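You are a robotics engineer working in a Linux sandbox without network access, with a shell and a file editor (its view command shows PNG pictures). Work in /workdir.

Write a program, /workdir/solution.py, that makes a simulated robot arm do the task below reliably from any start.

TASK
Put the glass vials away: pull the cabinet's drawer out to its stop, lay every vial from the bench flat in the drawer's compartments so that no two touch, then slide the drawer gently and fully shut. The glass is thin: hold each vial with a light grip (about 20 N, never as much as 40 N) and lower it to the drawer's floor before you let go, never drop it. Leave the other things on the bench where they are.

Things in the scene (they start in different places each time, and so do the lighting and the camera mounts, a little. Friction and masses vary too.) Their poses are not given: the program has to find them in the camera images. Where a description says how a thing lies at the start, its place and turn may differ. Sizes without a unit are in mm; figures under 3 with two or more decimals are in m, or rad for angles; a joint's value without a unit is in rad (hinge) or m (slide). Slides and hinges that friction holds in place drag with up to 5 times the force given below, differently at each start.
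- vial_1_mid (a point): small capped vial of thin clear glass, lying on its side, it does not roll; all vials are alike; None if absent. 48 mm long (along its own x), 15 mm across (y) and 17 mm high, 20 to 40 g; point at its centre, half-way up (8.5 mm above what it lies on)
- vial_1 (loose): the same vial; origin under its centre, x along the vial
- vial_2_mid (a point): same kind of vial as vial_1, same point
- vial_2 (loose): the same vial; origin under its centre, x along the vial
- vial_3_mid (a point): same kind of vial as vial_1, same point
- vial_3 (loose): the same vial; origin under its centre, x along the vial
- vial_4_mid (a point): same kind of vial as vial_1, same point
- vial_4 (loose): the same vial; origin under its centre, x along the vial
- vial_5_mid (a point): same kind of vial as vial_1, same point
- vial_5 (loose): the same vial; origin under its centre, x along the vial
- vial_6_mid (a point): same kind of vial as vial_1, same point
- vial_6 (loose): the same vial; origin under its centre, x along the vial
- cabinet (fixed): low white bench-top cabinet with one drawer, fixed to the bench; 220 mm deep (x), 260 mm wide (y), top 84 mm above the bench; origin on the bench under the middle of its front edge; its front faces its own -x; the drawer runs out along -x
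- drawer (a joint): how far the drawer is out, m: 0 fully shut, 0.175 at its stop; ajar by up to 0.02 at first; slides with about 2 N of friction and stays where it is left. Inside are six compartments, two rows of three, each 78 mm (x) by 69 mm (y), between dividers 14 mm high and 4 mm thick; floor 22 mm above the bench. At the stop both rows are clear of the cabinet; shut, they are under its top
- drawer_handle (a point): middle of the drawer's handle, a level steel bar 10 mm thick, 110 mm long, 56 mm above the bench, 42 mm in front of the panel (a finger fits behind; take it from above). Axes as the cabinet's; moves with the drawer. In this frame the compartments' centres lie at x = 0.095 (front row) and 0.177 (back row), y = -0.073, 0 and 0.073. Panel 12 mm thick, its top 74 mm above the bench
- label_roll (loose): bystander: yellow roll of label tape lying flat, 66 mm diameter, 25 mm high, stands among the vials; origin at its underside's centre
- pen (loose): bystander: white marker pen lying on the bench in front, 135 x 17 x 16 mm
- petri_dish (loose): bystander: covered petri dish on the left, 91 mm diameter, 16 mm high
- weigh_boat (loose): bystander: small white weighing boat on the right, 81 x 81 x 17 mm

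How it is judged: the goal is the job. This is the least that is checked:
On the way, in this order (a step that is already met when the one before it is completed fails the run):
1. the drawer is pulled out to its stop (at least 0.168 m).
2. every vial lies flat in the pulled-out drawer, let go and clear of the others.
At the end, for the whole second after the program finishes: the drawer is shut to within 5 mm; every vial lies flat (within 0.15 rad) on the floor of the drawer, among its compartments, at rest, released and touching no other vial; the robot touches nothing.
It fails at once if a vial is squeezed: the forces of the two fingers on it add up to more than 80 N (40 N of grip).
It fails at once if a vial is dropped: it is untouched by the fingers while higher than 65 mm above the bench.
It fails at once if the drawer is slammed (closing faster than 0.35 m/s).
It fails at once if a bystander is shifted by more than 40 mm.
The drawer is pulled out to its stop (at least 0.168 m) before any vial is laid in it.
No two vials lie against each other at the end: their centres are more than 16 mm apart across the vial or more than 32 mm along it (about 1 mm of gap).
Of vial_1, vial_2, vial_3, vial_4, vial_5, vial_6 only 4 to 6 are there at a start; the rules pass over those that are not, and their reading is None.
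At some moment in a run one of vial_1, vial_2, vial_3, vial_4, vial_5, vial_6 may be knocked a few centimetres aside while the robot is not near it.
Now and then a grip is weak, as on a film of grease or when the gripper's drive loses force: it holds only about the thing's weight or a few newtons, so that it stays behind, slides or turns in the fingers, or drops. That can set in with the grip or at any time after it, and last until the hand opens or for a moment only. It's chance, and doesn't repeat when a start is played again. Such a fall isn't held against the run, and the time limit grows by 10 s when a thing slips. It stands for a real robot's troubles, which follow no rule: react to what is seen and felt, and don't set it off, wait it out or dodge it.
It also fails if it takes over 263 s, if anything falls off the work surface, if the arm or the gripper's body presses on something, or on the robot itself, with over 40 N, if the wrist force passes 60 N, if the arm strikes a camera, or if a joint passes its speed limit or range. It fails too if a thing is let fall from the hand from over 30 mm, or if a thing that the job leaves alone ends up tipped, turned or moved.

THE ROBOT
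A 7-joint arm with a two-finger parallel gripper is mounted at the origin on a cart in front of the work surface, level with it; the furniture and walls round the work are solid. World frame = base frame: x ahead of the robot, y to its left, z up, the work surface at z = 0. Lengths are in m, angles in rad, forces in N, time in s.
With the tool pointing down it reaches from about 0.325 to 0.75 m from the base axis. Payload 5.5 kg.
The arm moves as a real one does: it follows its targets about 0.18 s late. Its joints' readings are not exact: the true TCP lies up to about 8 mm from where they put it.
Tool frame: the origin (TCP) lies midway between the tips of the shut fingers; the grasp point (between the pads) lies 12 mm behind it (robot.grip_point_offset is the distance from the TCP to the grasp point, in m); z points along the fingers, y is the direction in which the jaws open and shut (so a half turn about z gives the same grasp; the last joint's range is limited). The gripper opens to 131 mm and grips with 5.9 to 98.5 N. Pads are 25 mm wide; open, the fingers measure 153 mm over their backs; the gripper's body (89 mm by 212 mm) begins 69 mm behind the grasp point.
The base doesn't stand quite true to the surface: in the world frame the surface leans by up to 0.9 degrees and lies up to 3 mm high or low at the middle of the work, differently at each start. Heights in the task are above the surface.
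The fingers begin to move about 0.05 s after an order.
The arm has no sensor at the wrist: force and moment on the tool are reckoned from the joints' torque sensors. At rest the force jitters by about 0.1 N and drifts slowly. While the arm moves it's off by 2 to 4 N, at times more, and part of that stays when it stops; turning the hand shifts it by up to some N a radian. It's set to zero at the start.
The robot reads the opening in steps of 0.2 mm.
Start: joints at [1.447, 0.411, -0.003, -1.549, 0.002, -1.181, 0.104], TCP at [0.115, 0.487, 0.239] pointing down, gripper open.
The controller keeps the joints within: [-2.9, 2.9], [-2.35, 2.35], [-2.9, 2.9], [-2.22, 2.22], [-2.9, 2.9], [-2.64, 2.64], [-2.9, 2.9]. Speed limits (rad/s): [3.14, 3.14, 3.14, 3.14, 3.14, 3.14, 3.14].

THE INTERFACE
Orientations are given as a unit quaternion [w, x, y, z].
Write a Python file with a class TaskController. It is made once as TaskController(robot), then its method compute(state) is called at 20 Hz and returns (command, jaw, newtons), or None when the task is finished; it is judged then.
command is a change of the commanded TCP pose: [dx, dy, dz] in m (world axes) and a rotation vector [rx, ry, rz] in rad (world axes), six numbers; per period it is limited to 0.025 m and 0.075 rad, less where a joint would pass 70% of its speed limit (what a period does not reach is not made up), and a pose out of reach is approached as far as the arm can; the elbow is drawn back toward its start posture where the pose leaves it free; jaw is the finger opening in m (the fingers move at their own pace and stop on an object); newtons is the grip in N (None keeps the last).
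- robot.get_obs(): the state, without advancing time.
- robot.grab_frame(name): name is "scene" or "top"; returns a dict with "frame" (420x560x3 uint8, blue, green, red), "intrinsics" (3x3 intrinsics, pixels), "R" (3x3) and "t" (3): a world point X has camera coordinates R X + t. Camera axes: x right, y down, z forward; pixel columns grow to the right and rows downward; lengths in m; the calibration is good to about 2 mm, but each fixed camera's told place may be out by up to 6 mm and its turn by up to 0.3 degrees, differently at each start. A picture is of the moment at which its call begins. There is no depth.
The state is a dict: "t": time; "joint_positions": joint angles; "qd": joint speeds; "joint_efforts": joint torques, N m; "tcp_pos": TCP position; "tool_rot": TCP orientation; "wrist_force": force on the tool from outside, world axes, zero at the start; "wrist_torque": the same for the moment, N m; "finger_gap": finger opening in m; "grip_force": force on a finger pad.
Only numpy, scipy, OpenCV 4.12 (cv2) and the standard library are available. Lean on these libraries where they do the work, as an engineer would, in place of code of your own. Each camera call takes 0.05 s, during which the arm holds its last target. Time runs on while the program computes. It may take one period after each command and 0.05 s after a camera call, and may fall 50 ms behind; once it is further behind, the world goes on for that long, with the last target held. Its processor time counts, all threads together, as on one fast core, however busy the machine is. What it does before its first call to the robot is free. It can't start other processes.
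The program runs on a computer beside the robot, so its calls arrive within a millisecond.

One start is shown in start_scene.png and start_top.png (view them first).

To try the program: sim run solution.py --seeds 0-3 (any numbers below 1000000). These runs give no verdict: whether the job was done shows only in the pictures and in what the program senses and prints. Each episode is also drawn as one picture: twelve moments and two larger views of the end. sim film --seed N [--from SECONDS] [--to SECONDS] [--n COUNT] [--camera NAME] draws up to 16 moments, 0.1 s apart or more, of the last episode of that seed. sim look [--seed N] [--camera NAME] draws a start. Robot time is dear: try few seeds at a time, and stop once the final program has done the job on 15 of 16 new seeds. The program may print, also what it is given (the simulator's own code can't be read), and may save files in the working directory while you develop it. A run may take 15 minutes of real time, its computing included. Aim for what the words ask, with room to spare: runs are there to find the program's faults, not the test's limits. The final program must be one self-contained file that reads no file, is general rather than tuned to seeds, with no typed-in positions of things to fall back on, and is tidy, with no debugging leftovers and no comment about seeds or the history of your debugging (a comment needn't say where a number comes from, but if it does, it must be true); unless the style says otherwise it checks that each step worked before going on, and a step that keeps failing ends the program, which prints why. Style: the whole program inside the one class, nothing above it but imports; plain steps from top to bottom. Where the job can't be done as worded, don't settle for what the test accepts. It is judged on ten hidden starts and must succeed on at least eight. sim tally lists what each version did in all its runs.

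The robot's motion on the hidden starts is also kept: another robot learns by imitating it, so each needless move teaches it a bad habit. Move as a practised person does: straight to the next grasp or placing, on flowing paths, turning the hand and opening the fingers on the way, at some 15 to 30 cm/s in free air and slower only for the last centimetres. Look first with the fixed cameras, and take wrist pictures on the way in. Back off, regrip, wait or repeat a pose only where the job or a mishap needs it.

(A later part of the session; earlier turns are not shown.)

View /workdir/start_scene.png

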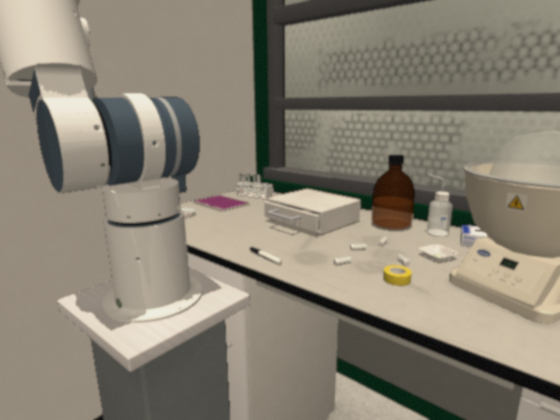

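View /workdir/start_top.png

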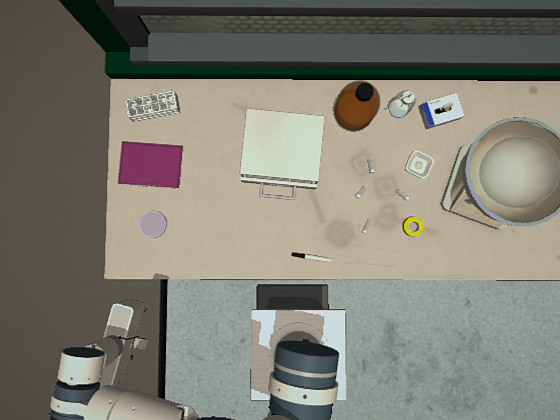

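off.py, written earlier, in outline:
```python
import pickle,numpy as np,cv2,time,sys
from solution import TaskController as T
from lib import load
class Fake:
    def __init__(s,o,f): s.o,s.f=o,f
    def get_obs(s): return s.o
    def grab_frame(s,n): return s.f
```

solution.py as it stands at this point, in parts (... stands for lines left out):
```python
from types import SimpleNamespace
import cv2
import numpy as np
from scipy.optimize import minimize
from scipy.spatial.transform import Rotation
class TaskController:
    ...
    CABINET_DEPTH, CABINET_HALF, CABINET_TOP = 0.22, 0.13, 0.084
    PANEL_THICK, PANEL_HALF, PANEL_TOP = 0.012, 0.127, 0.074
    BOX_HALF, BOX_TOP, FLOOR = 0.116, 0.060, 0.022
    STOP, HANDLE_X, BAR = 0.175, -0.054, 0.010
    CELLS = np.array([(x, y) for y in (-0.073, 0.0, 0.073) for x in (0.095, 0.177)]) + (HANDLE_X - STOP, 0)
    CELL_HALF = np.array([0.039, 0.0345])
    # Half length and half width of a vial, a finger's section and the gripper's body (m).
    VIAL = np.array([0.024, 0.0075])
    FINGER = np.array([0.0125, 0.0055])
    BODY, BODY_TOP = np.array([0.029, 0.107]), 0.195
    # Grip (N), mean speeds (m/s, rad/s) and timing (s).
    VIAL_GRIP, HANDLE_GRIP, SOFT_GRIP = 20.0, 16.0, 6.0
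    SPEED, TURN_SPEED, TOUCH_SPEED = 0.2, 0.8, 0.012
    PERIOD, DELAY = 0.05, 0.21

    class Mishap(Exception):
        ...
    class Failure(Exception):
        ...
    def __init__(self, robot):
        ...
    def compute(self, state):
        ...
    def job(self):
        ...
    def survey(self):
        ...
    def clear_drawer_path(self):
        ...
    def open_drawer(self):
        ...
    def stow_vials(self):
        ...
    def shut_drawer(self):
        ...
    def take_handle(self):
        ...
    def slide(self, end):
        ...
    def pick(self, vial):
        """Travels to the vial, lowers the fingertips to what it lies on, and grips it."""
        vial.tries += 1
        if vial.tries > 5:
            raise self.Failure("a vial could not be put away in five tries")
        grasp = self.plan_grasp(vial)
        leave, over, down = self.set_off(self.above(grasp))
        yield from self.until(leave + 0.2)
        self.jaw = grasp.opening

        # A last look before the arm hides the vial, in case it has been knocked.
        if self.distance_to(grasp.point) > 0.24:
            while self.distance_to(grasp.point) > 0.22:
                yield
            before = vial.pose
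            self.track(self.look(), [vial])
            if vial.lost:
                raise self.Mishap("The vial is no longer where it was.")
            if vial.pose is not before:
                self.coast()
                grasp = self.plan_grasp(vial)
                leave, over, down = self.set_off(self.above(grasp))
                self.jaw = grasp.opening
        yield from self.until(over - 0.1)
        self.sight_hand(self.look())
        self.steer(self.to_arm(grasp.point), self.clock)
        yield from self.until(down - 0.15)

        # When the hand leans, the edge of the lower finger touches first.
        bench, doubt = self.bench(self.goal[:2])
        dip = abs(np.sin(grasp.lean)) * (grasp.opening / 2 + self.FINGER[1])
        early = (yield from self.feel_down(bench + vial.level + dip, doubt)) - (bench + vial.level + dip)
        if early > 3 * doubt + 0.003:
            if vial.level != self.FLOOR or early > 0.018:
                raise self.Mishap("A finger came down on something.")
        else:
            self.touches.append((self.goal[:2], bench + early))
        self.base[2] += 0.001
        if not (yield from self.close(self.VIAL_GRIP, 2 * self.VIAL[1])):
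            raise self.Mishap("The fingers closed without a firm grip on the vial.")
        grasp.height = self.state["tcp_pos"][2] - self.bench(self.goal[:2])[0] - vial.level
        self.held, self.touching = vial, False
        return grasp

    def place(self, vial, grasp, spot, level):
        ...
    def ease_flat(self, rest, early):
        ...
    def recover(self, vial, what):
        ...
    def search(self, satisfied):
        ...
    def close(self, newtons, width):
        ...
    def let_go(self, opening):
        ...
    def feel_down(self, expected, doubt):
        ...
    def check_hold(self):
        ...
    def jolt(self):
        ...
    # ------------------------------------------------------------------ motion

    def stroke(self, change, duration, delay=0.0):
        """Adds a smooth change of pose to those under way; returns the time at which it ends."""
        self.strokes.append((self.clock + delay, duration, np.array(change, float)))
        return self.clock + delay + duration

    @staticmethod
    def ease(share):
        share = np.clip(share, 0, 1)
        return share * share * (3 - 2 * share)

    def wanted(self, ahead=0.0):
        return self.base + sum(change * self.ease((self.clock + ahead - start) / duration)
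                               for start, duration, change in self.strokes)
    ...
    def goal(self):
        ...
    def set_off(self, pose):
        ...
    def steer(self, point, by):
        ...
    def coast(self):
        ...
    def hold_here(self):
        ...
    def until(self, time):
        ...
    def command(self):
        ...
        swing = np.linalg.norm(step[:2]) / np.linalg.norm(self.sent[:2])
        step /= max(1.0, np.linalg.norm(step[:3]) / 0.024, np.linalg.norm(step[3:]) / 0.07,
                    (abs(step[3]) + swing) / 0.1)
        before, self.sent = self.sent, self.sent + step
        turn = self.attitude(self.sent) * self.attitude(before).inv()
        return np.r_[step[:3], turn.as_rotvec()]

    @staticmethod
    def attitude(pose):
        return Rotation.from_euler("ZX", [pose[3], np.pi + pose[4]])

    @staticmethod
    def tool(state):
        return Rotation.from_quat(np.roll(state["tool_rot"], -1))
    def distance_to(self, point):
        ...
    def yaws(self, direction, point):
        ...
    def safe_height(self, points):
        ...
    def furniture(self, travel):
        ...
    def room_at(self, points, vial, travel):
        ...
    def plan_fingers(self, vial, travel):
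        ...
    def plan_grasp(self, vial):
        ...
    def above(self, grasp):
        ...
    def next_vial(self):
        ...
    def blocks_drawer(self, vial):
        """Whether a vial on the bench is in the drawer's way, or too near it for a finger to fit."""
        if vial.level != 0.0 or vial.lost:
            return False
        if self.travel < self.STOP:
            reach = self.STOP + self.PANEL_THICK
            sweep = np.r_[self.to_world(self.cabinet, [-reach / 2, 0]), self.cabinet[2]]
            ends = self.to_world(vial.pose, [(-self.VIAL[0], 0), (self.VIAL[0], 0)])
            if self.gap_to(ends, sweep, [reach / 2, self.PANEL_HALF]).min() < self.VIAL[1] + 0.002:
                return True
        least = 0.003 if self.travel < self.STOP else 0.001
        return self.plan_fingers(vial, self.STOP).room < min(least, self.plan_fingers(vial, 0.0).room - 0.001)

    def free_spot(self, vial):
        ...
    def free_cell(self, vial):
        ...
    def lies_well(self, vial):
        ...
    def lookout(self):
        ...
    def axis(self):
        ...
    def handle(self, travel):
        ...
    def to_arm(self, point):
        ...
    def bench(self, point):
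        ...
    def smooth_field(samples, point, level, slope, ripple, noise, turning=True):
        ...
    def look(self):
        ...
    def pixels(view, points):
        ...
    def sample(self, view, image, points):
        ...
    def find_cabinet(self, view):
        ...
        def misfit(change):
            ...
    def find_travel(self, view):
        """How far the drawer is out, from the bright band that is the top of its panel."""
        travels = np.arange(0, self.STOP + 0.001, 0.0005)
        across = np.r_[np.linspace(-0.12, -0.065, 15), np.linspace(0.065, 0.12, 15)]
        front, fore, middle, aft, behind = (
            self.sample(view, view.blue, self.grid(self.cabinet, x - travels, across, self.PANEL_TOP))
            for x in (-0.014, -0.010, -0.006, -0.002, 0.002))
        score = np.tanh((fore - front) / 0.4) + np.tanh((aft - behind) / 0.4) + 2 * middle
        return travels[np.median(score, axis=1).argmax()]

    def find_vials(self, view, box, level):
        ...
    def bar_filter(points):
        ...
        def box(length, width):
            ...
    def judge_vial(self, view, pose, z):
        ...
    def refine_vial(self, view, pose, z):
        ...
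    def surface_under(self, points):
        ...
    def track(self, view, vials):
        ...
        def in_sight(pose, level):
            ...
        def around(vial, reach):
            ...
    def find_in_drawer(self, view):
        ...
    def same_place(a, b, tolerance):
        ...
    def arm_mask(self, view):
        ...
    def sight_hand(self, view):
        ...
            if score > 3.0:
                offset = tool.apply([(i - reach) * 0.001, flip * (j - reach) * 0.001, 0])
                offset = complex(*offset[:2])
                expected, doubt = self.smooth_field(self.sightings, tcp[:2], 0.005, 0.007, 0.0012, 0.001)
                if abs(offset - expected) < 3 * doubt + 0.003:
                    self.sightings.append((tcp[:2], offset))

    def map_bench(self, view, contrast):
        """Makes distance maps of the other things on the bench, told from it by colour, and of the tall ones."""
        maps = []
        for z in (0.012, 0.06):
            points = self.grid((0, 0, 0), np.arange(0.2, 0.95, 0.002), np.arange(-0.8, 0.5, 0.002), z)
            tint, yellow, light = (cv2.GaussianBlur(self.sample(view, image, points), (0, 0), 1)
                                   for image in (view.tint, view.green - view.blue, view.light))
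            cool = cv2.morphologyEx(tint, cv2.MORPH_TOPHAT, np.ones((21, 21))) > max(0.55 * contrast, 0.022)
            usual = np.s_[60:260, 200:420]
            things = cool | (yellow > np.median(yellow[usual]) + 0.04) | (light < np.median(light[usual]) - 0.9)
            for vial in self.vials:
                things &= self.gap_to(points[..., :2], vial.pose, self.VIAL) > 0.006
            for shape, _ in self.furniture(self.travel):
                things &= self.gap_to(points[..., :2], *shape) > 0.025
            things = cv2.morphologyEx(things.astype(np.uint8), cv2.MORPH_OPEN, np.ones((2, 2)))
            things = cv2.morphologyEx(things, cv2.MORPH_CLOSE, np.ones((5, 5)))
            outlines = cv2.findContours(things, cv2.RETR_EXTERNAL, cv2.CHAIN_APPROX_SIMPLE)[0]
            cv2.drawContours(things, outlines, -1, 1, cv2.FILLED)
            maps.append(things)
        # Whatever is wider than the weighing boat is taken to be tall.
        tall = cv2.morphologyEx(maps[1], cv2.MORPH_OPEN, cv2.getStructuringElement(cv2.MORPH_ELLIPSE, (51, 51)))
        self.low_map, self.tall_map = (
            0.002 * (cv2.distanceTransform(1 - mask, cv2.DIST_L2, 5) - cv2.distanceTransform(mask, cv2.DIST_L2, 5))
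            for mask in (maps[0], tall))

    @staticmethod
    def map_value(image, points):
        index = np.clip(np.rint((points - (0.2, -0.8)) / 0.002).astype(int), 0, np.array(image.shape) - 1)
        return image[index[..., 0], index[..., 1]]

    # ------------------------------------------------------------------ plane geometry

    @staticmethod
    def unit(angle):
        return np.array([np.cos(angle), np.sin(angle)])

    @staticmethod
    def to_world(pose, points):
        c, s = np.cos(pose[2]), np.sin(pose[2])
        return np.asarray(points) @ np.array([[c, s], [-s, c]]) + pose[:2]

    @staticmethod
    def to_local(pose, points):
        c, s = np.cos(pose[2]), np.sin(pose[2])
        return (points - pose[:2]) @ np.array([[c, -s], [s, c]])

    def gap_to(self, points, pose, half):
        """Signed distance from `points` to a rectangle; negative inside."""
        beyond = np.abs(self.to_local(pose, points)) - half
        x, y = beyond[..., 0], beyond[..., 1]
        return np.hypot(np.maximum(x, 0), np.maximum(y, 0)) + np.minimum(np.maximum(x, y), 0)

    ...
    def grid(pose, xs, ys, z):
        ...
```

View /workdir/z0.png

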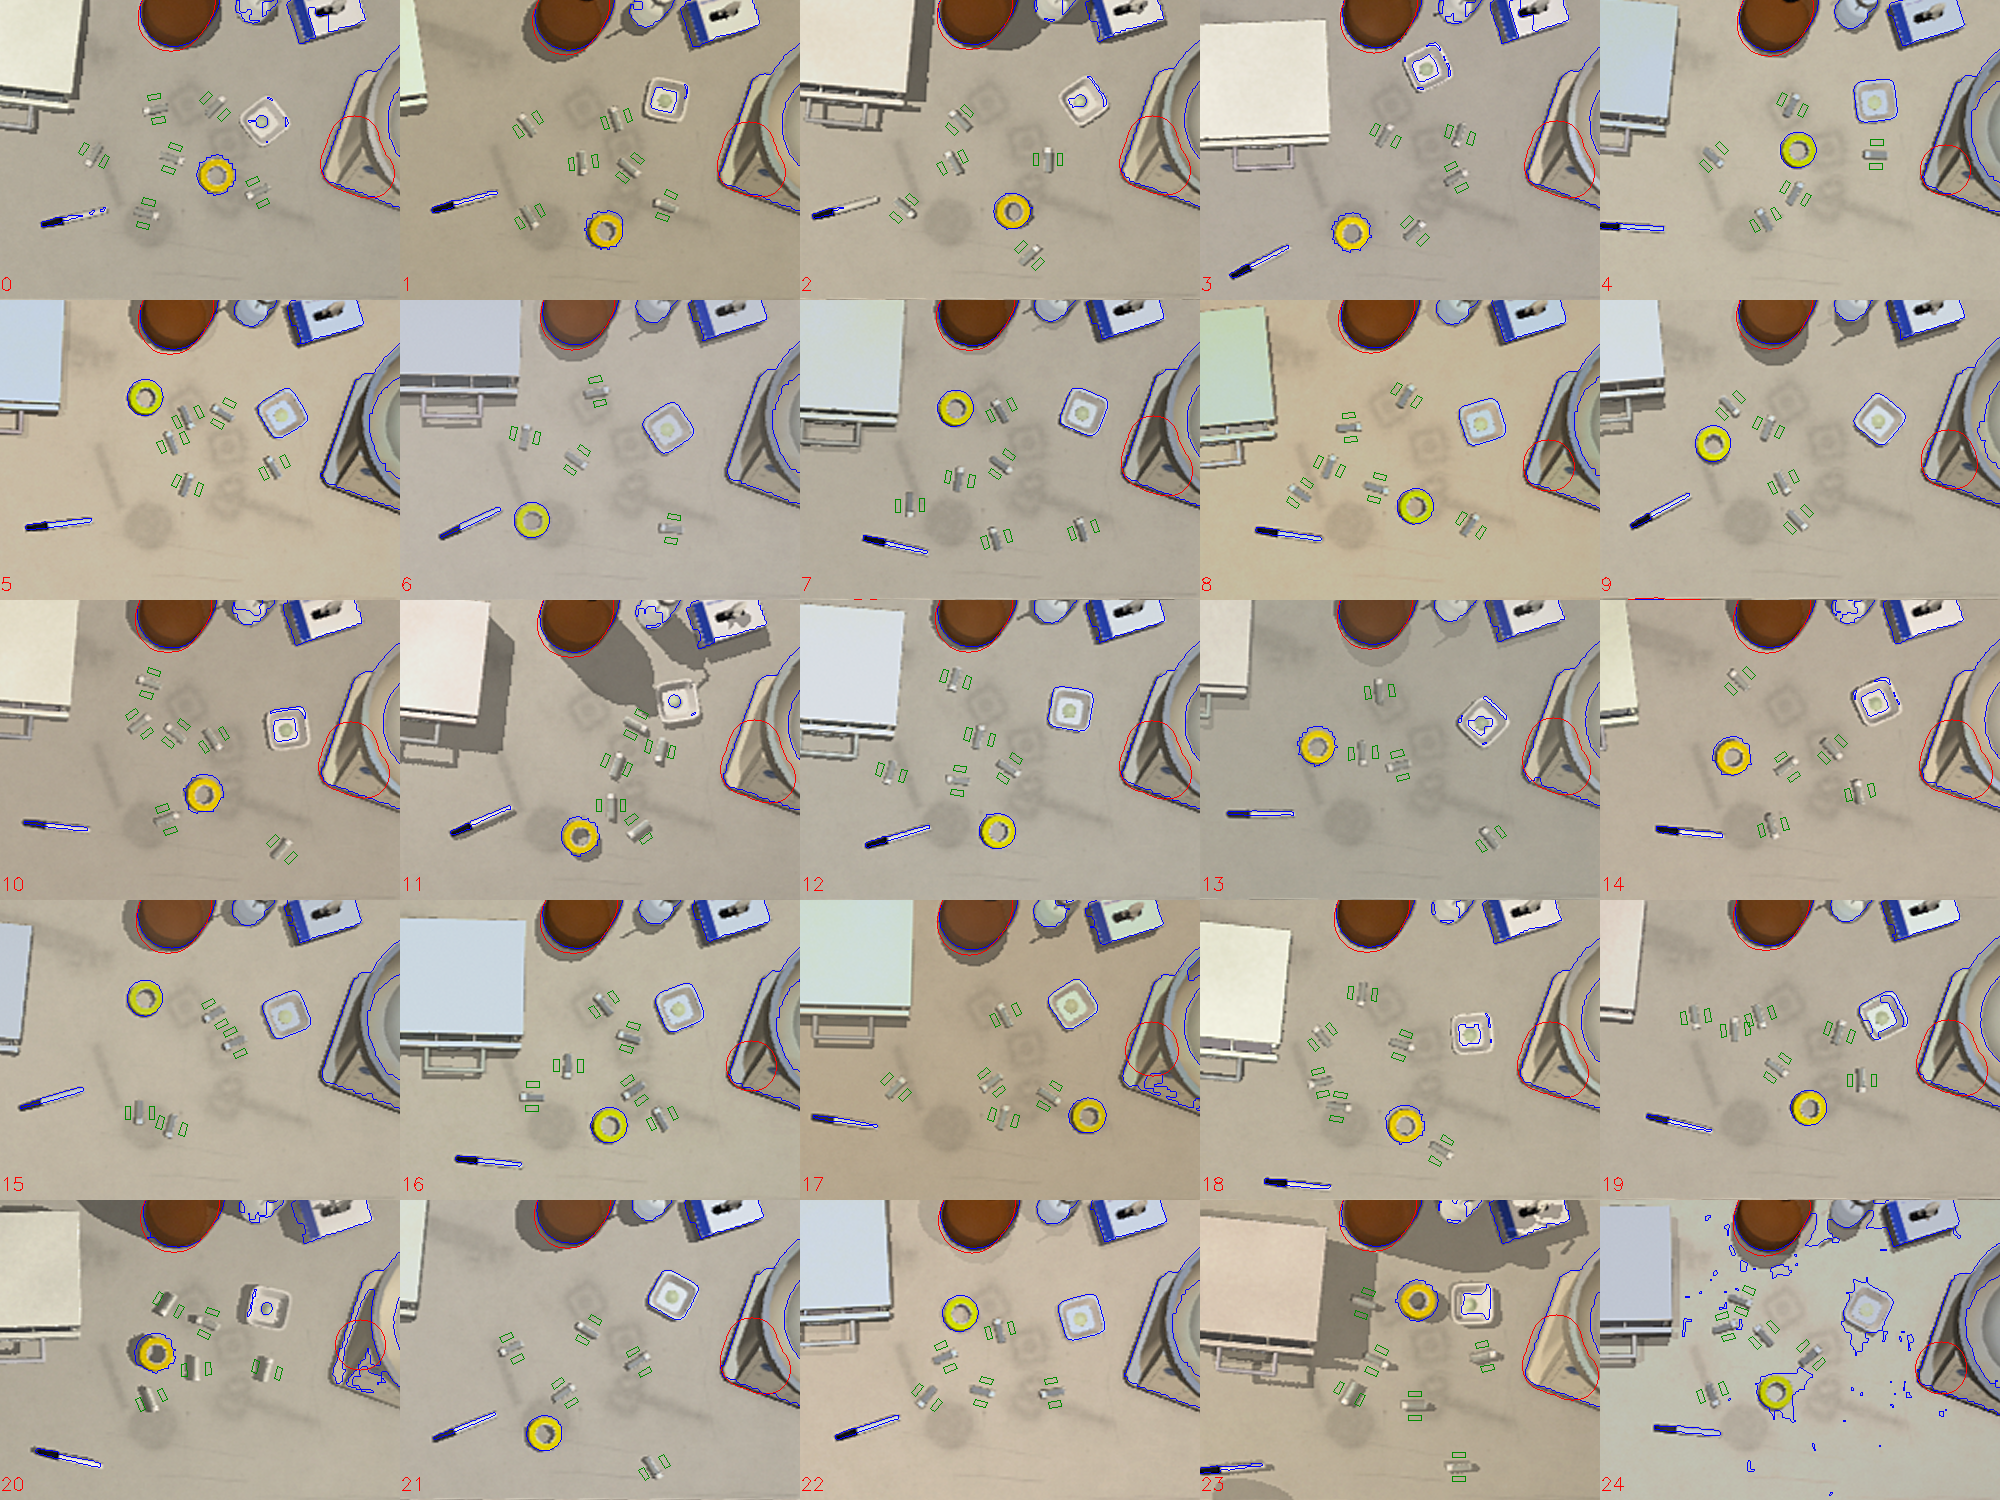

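```bash
cd /workdir; python3 - <<'E'
s=open('solution.py').read()
a=s.index("    def map_bench"); b=s.index("    @staticmethod\n    def map_value")
s=s[:a]+'''    def map_bench(self, view, contrast):
        """Makes distance maps of the other things on the bench, and of the tall ones among them."""
        def raster(z):
            points = self.grid((0, 0, 0), np.arange(0.2, 0.95, 0.002), np.arange(-0.8, 0.5, 0.002), z)
            tint, yellow, light = (cv2.GaussianBlur(self.sample(view, image, points), (0, 0), 1)
                                   for image in (view.tint, view.green - view.blue, view.light))
            yellow, light = (image - np.median(image[60:260:3, 200:420:3]) for image in (yellow, light))
            cool, bright = (cv2.morphologyEx(image, cv2.MORPH_TOPHAT, np.ones((15, 15))) for image in (tint, light))
            warm = yellow > 0.04
            things = warm | (cool > max(0.6 * contrast, 0.025)) | ((bright > 0.11) & (light > 0.11)) | (light < -0.9)
            things = things.astype(np.uint8)
            known = [(vial.pose, self.VIAL + 0.007) for vial in self.vials]
            known += [(pose, np.add(half, 0.025)) for (pose, half), _ in self.furniture(self.travel)]
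            for pose, half in known:
                cv2.fillConvexPoly(things, self.map_index(self.corners(pose, half))[:, ::-1], 0)
            things = cv2.morphologyEx(things, cv2.MORPH_CLOSE, np.ones((3, 3)))
            return cv2.findContours(things, cv2.RETR_EXTERNAL, cv2.CHAIN_APPROX_SIMPLE)[0], warm

        outlines, warm = raster(0.012)
        low, tall = np.zeros((2, *warm.shape), np.uint8)
        cv2.drawContours(low, [o for o in outlines if cv2.arcLength(o, True) > 20], -1, 1, cv2.FILLED)
        # A thing with a coloured patch much larger than the label roll is taken to be tall.
        outlines, warm = raster(0.04)
        for outline in outlines:
            if cv2.arcLength(outline, True) > 150:
                inside = cv2.drawContours(np.zeros_like(tall), [outline], -1, 1, cv2.FILLED)
                if (inside & warm).sum() * 0.002 ** 2 > 0.0055:
                    cv2.fillConvexPoly(tall, cv2.convexHull(outline), 1)
        self.low_map, self.tall_map = (
            0.002 * (cv2.distanceTransform(1 - mask, cv2.DIST_L2, 5) - cv2.distanceTransform(mask, cv2.DIST_L2, 5))
            for mask in (low, tall))

    @staticmethod
    def map_index(points):
        return np.rint((points - (0.2, -0.8)) / 0.002).astype(np.int32)

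    def map_value(self, image, points):
        index = np.clip(self.map_index(points), 0, np.array(image.shape) - 1)
        return image[index[..., 0], index[..., 1]]

'''+s[s.index("    # ------------------------------------------------------------------ plane geometry"):]
s=s.replace('''    def gap_to(self''','''    def corners(self, pose, half):
        return self.to_world(pose, np.array([(-1, -1), (1, -1), (1, 1), (-1, 1)]) * half)

    def gap_to(self''')
s=s.replace('''            ends = self.to_world(vial.pose, [(-self.VIAL[0], 0), (self.VIAL[0], 0)])
            if self.gap_to(ends, sweep, [reach / 2, self.PANEL_HALF]).min() < self.VIAL[1] + 0.002:''','''            if self.gap_to(self.corners(vial.pose, self.VIAL), sweep, [reach / 2, self.PANEL_HALF]).min() < 0.003:''')
s=s.replace("0.107]), 0.195","0.107]), 0.188")
s=s.replace("np.tanh((fore - front) / 0.4) + np.tanh((aft - behind) / 0.4) + 2 * middle","np.tanh((fore - front) / 0.4) + 2 * np.tanh((aft - behind) / 0.4) + 2 * middle")
s=s.replace('''        self.base[2] += 0.001
''','''        self.stroke([0, 0, 0.001 - abs(np.sin(grasp.lean)) * (grasp.opening / 2 - self.VIAL[1]), 0, 0], 0.15)
''')
open('solution.py','w').write(s)
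E
OMP_NUM_THREADS=1 python3 off.py | sed 's/np.complex128//' | cut -c1-150
cat > devtail.py <<'E'

import pickle as _pk, time as _tm, os as _os, builtins as _b
_Base=TaskController
class _R:
    def __init__(s,r): s.r=r; s.fr=[]
    def get_obs(s): s.o=s.r.get_obs(); return s.o
    def grab_frame(s,n): f=s.r.grab_frame(n); s.fr.append([s.o,f,None]); return f
class TaskController(_Base):
    def __init__(s,robot):
        global print
        print=lambda *a: _b.print('%.2f'%s.state['t'],*a)
        super().__init__(_R(robot)); s.log=[]; s.name='/workdir/runs/r%d.pkl'%(_tm.time()*1e3); s.saved=0
    def where(s):
        g=s.steps; n=[]
        while g is not None and hasattr(g,'gi_code'): n.append(g.gi_code.co_name); g=g.gi_yieldfrom
        return '/'.join(n[1:])
    def compute(s,st):
        t=_tm.process_time(); n=len(s.robot.fr)
        c=super().compute(st)
        s.log.append(dict(st,sent=s.sent.copy(),drift=s.drift.copy(),jaw=s.jaw,where=s.where(),cpu=_tm.process_time()-t,pic=len(s.robot.fr)-n))
        for f in s.robot.fr[n:]: f[2]=dict(where=s.where(),travel=s.travel,vials=[dict(vars(v)) for v in s.vials],held=s.held is not None)
        if c is None or (np.linalg.norm(st['wrist_force'])>42 and s.saved<3):
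            s.saved+=1
            _pk.dump(dict(log=s.log,fr=s.robot.fr,cab=s.cabinet,sight=s.sightings,touch=s.touches,stop=s.stop_error),open(s.name,'wb'))
            if c is None: print(s.name,'stop_error %.1f'%(s.stop_error*1e3),'touch',[round(float(z)*1e3,1) for _,z in s.touches],'sight',len(s.sightings))
            else: print('force',s.name,s.where())
        return c
E
cat > go.sh <<'E'
#!/bin/bash
cd /workdir; mkdir -p runs; cat solution.py devtail.py > dev.py
sim run dev.py --seeds $1 | tee out.txt
python3 - <<'P'
import re,os
seed=None
for l in open('out.txt'):
    m=re.match(r'seed (\d+):',l)
    if m: seed=m[1]
    m=re.search(r'/workdir/runs/r\d+.pkl',l)
    if m and os.path.exists(m[0]): os.rename(m[0],f'runs/s{seed}.pkl')
P
E
chmod +x go.sh
```

View /workdir/z0.png

```text
0 6 0.0165 0.54s [(6.3+0.6j)] [0, 0, 0, 0, 0, 0] room [11, 11, 11, 11, 11, 11] lean []
1 6 0.0045 0.48s [(-3.7+6j)] [0, 0, 0, 0, 0, 0] room [11, 11, 11, 11, 11, 11] lean []
2 5 0.0115 0.49s [(5.6+1.8j)] [0, 0, 0, 0, 0] room [11, 11, 11, 11, 11] lean []
3 4 0.0030 0.40s [(0.6-6.3j)] [0, 0, 0, 0] room [11, 11, 11, 11] lean []
4 5 0.0125 0.48s [(-1.9+0.5j)] [0, 0, 0, 0, 0] room [11, 11, 11, 11, 11] lean []
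5 5 0.0020 0.44s [(1.7-1.4j)] [0, 0, 0, 0, 0] room [11, 11, 11, 10, 11] lean [-0.12]
6 4 0.0245 0.51s [(-0.9-3.9j)] [0, 0, 0, 0] room [3, 11, 11, 11] lean [-0.16]
7 6 0.0065 0.41s [(1.5-2.4j)] [0, 0, 0, 0, 0, 0] room [10, 11, 11, 11, 11, 11] lean []
8 6 0.0175 0.45s [(0.5-2.2j)] [0, 0, 0, 0, 0, 0] room [11, 11, 11, 11, 11, 11] lean []
9 4 0.0135 0.41s [(8.7+2.1j)] [0, 0, 0, 0] room [11, 11, 11, 11] lean []
10 6 0.0100 0.40s [(1.4+1.7j)] [0, 0, 0, 0, 0, 0] room [11, 11, 11, 11, 11, 11] lean [-0.24]
11 5 0.0020 0.40s [(-6.8-2.5j)] [0, 0, 0, 0, 0] room [11, 11, 11, 11, 11] lean []
12 5 0.0075 0.41s [(2.9+3.4j)] [1, 0, 0, 0, 0] room [-9, 11, 11, 11, 11] lean []
13 4 0.0020 0.41s [(4.6+2j)] [0, 0, 0, 0] room [11, 11, 11, 11] lean []
14 5 0.0130 0.40s [(-3+4.8j)] [0, 0, 0, 0, 0] room [11, 11, 11, 11, 11] lean [-0.24]
15 4 0.0120 0.45s [(-0.3+3.1j)] [0, 0, 0, 0] room [11, 11, 11, 11] lean []
16 6 0.0120 0.47s [(-2.3-5.6j)] [0, 0, 0, 0, 0, 0] room [11, 11, 11, 11, 11, 11] lean []
17 5 0.0030 0.53s [(-4.6+2.1j)] [0, 1, 0, 0, 0] room [11, -25, 11, 11, 11] lean []
18 6 0.0200 0.40s [(3.8+3.2j)] [0, 0, 0, 0, 0, 0] room [11, 10, 11, 11, 11, 11] lean []
19 6 0.0055 0.39s [(4.1+4.2j)] [0, 0, 0, 0, 0, 0] room [11, 11, 11, 11, 11, 11] lean []
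20 5 0.0075 0.39s [(-3.6-6.4j)] [0, 0, 0, 0, 0] room [11, 11, 11, 11, 11] lean []
21 5 0.0130 0.48s [(3.5+6.4j)] [0, 0, 0, 0, 0] room [11, 11, 11, 11, 11] lean []
22 5 0.0100 0.49s [(-0.5-1.9j)] [0, 0, 0, 0, 0] room [11, 11, 11, 11, 11] lean []
23 6 0.0130 0.42s [(3.4-2.9j)] [0, 0, 0, 0, 0, 0] room [11, 11, 11, 11, 11, 11] lean [-0.04]
24 5 0.0120 0.56s [(-4.7+6.2j)] [0, 0, 0, 0, 0] room [11, 11, 11, 10, 11] lean [-0.12]
25 4 0.0020 0.55s [(-5.3-4.9j)] [0, 0, 0, 0] room [11, 11, 11, 11] lean []
26 5 0.0160 0.57s [(-4.2+4.1j)] [0, 0, 0, 0, 0] room [11, 11, 11, 11, 11] lean []
27 4 0.0195 0.44s [(3.2-3.8j)] [0, 0, 0, 0] room [11, 11, 11, 11] lean [-0.24]
28 5 0.0025 0.49s [(-2+4.6j)] [0, 0, 0, 0, 0] room [11, 11, 11, 11, 11] lean []
29 4 0.0025 0.43s [(-2.9-3.4j)] [0, 0, 0, 0] room [11, 11, 11, 11] lean []
30 4 0.0150 0.39s [(-4.8-7.1j)] [0, 0, 0, 0] room [11, 11, 11, 9] lean [-0.04, -0.08]
31 5 0.0130 0.51s [(7.7+2.3j)] [0, 0, 0, 0, 0] room [11, 11, 11, 11, 11] lean []
32 6 0.0150 0.40s [(1.5+10.9j)] [0, 0, 0, 0, 0, 0] room [11, 11, 11, 11, 11, 11] lean []
33 5 0.0115 0.43s [(0.2+1j)] [0, 0, 0, 0, 0] room [11, 11, 6, 11, 11] lean [-0.12]
34 5 0.0085 0.52s [(-2.8-7.6j)] [0, 0, 0, 0, 0] room [11, 11, 11, 11, 11] lean []
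35 6 0.0030 0.46s [(-1.9+0.5j)] [0, 0, 0, 0, 0, 0] room [11, 11, 11, 11, 11, 11] lean []
36 4 0.0135 0.49s [(-4.1-4.2j)] [0, 0, 0, 0] room [11, 11, 11, 11] lean []
37 6 0.0060 0.50s [(4.4+1j)] [0, 0, 1, 0, 0, 0] room [11, 11, -28, 11, 11, 6] lean []
38 6 0.0195 0.50s [(4.8+3j)] [0, 0, 0, 0, 0, 0] room [11, 11, 11, 11, 10, 11] lean []
39 4 0.0135 0.55s [(2.2-3.6j)] [0, 0, 0, 0] room [11, 11, 11, 11] lean []
40 6 0.0130 0.45s [(-5.2-9j)] [0, 0, 0, 0, 0, 0] room [11, 11, 11, 11, 11, 11] lean []
41 6 0.0175 0.42s [(-3.9+0.9j)] [0, 0, 0, 0, 0, 0] room [11, 11, 11, 11, 11, 11] lean [-0.12]
(2.1579560416315308e-05-0.00023620490046497554j) 0.0038416287416692383 0.004391324010175598
```

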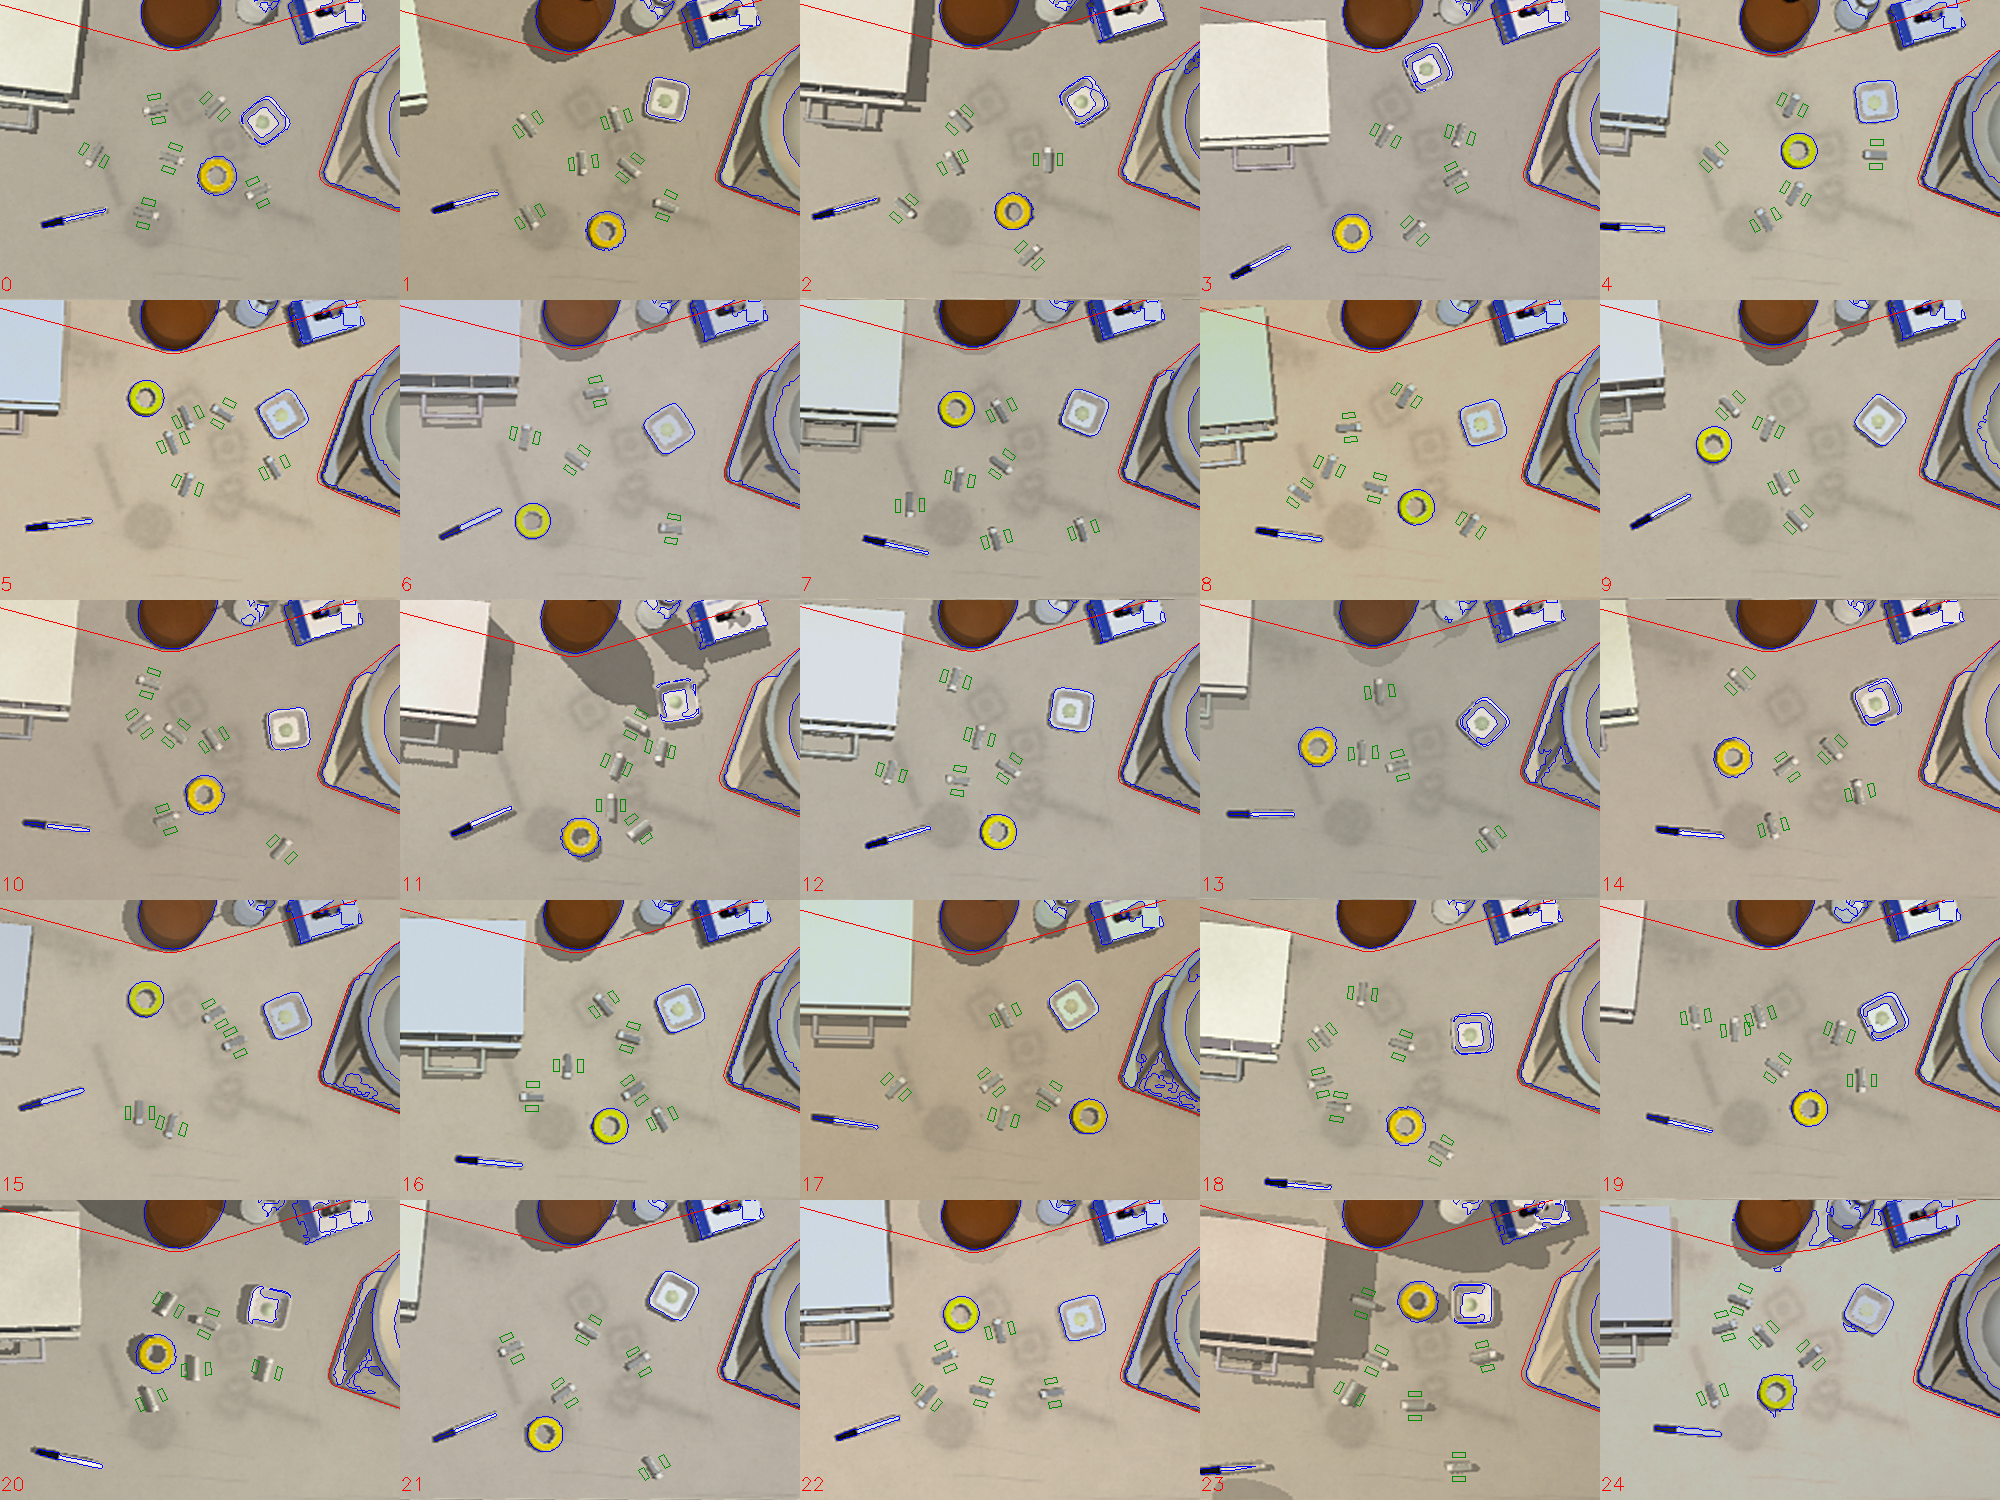

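```bash
cd /workdir; sed -i 's/cv2.fillConvexPoly(tall, cv2.convexHull(outline), 1)/tall |= inside/' solution.py; python3 - <<'E'
from off import *
np.set_printoptions(precision=2,suppress=True,linewidth=220)
xs=np.arange(.004,-.046,-.002); print(xs*1e3)
for s in (6,18,27,3,25,13):
    c=make(s); v=c.look(); print(s,c.travel); print(np.median(c.sample(v,v.blue,c.grid(c.cabinet,xs,np.r_[np.linspace(-0.12, -0.065, 15), np.linspace(0.065, 0.12, 15)],.074)),axis=1))
E
./go.sh 0
```

```text
[  4.   2.   0.  -2.  -4.  -6.  -8. -10. -12. -14. -16. -18. -20. -22. -24. -26. -28. -30. -32. -34. -36. -38. -40. -42. -44.]
6 0.0245
[5.48 5.5  5.27 4.95 4.77 4.71 4.73 4.78 4.82 4.83 4.83 4.83 4.79 4.72 5.12 5.33 5.5  5.52 5.5  5.26 4.91 4.63 4.56 4.58 4.69]
18 0.02
[5.45 5.19 5.01 5.01 5.03 5.05 5.05 5.06 5.06 5.09 4.93 4.79 5.07 5.46 5.51 5.6  5.57 5.26 4.86 4.66 4.82 5.12 5.2  5.19 5.18]
27 0.0195
[5.41 4.99 4.56 4.36 4.36 4.42 4.4  4.38 4.67 4.89 4.95 4.98 5.25 5.49 5.52 5.56 5.42 5.04 4.61 4.4  4.44 4.55 4.57 4.58 4.65]
3 0.003
[5.51 5.07 4.58 4.75 5.3  5.5  5.54 5.58 5.36 4.98 4.68 4.49 4.66 5.09 5.19 5.19 5.18 5.18 5.18 5.17 5.17 5.17 5.17 5.17 5.18]
25 0.002
[5.28 4.89 4.63 4.8  5.02 5.05 5.11 5.1  4.87 4.68 4.64 4.74 4.88 4.92 4.92 4.92 4.91 4.92 4.92 4.9  4.86 4.85 4.91 4.92 4.92]
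13 0.002
[5.27 4.78 4.57 4.94 5.39 5.43 5.5  5.44 5.16 4.86 4.71 4.66 4.67 4.82 5.04 5.08 5.06 5.05 5.05 5.05 5.05 5.05 5.04 5.03 5.09]
seed 0: ran (60.28 s, 0.13 s of it while the program computed)
  peaks (forces smoothed over 0.04 s; joint_speed as a share of its limit): {'wrist_N': 35.54, 'joint_speed': 0.57}
  printed:
    58.98 Done: 6 vials are in the shut drawer.
    58.98 /workdir/runs/r1799224321451.pkl stop_error 1.8 touch [2.1, 3.8, 0.8, 4.7, 1.0, 3.3, 0.7, 3.2, 0.1, 3.1, -0.8, 3.3] sight 15
seed 0 drawn, picture: /workdir/pics/film_45_0.png
1 run
```

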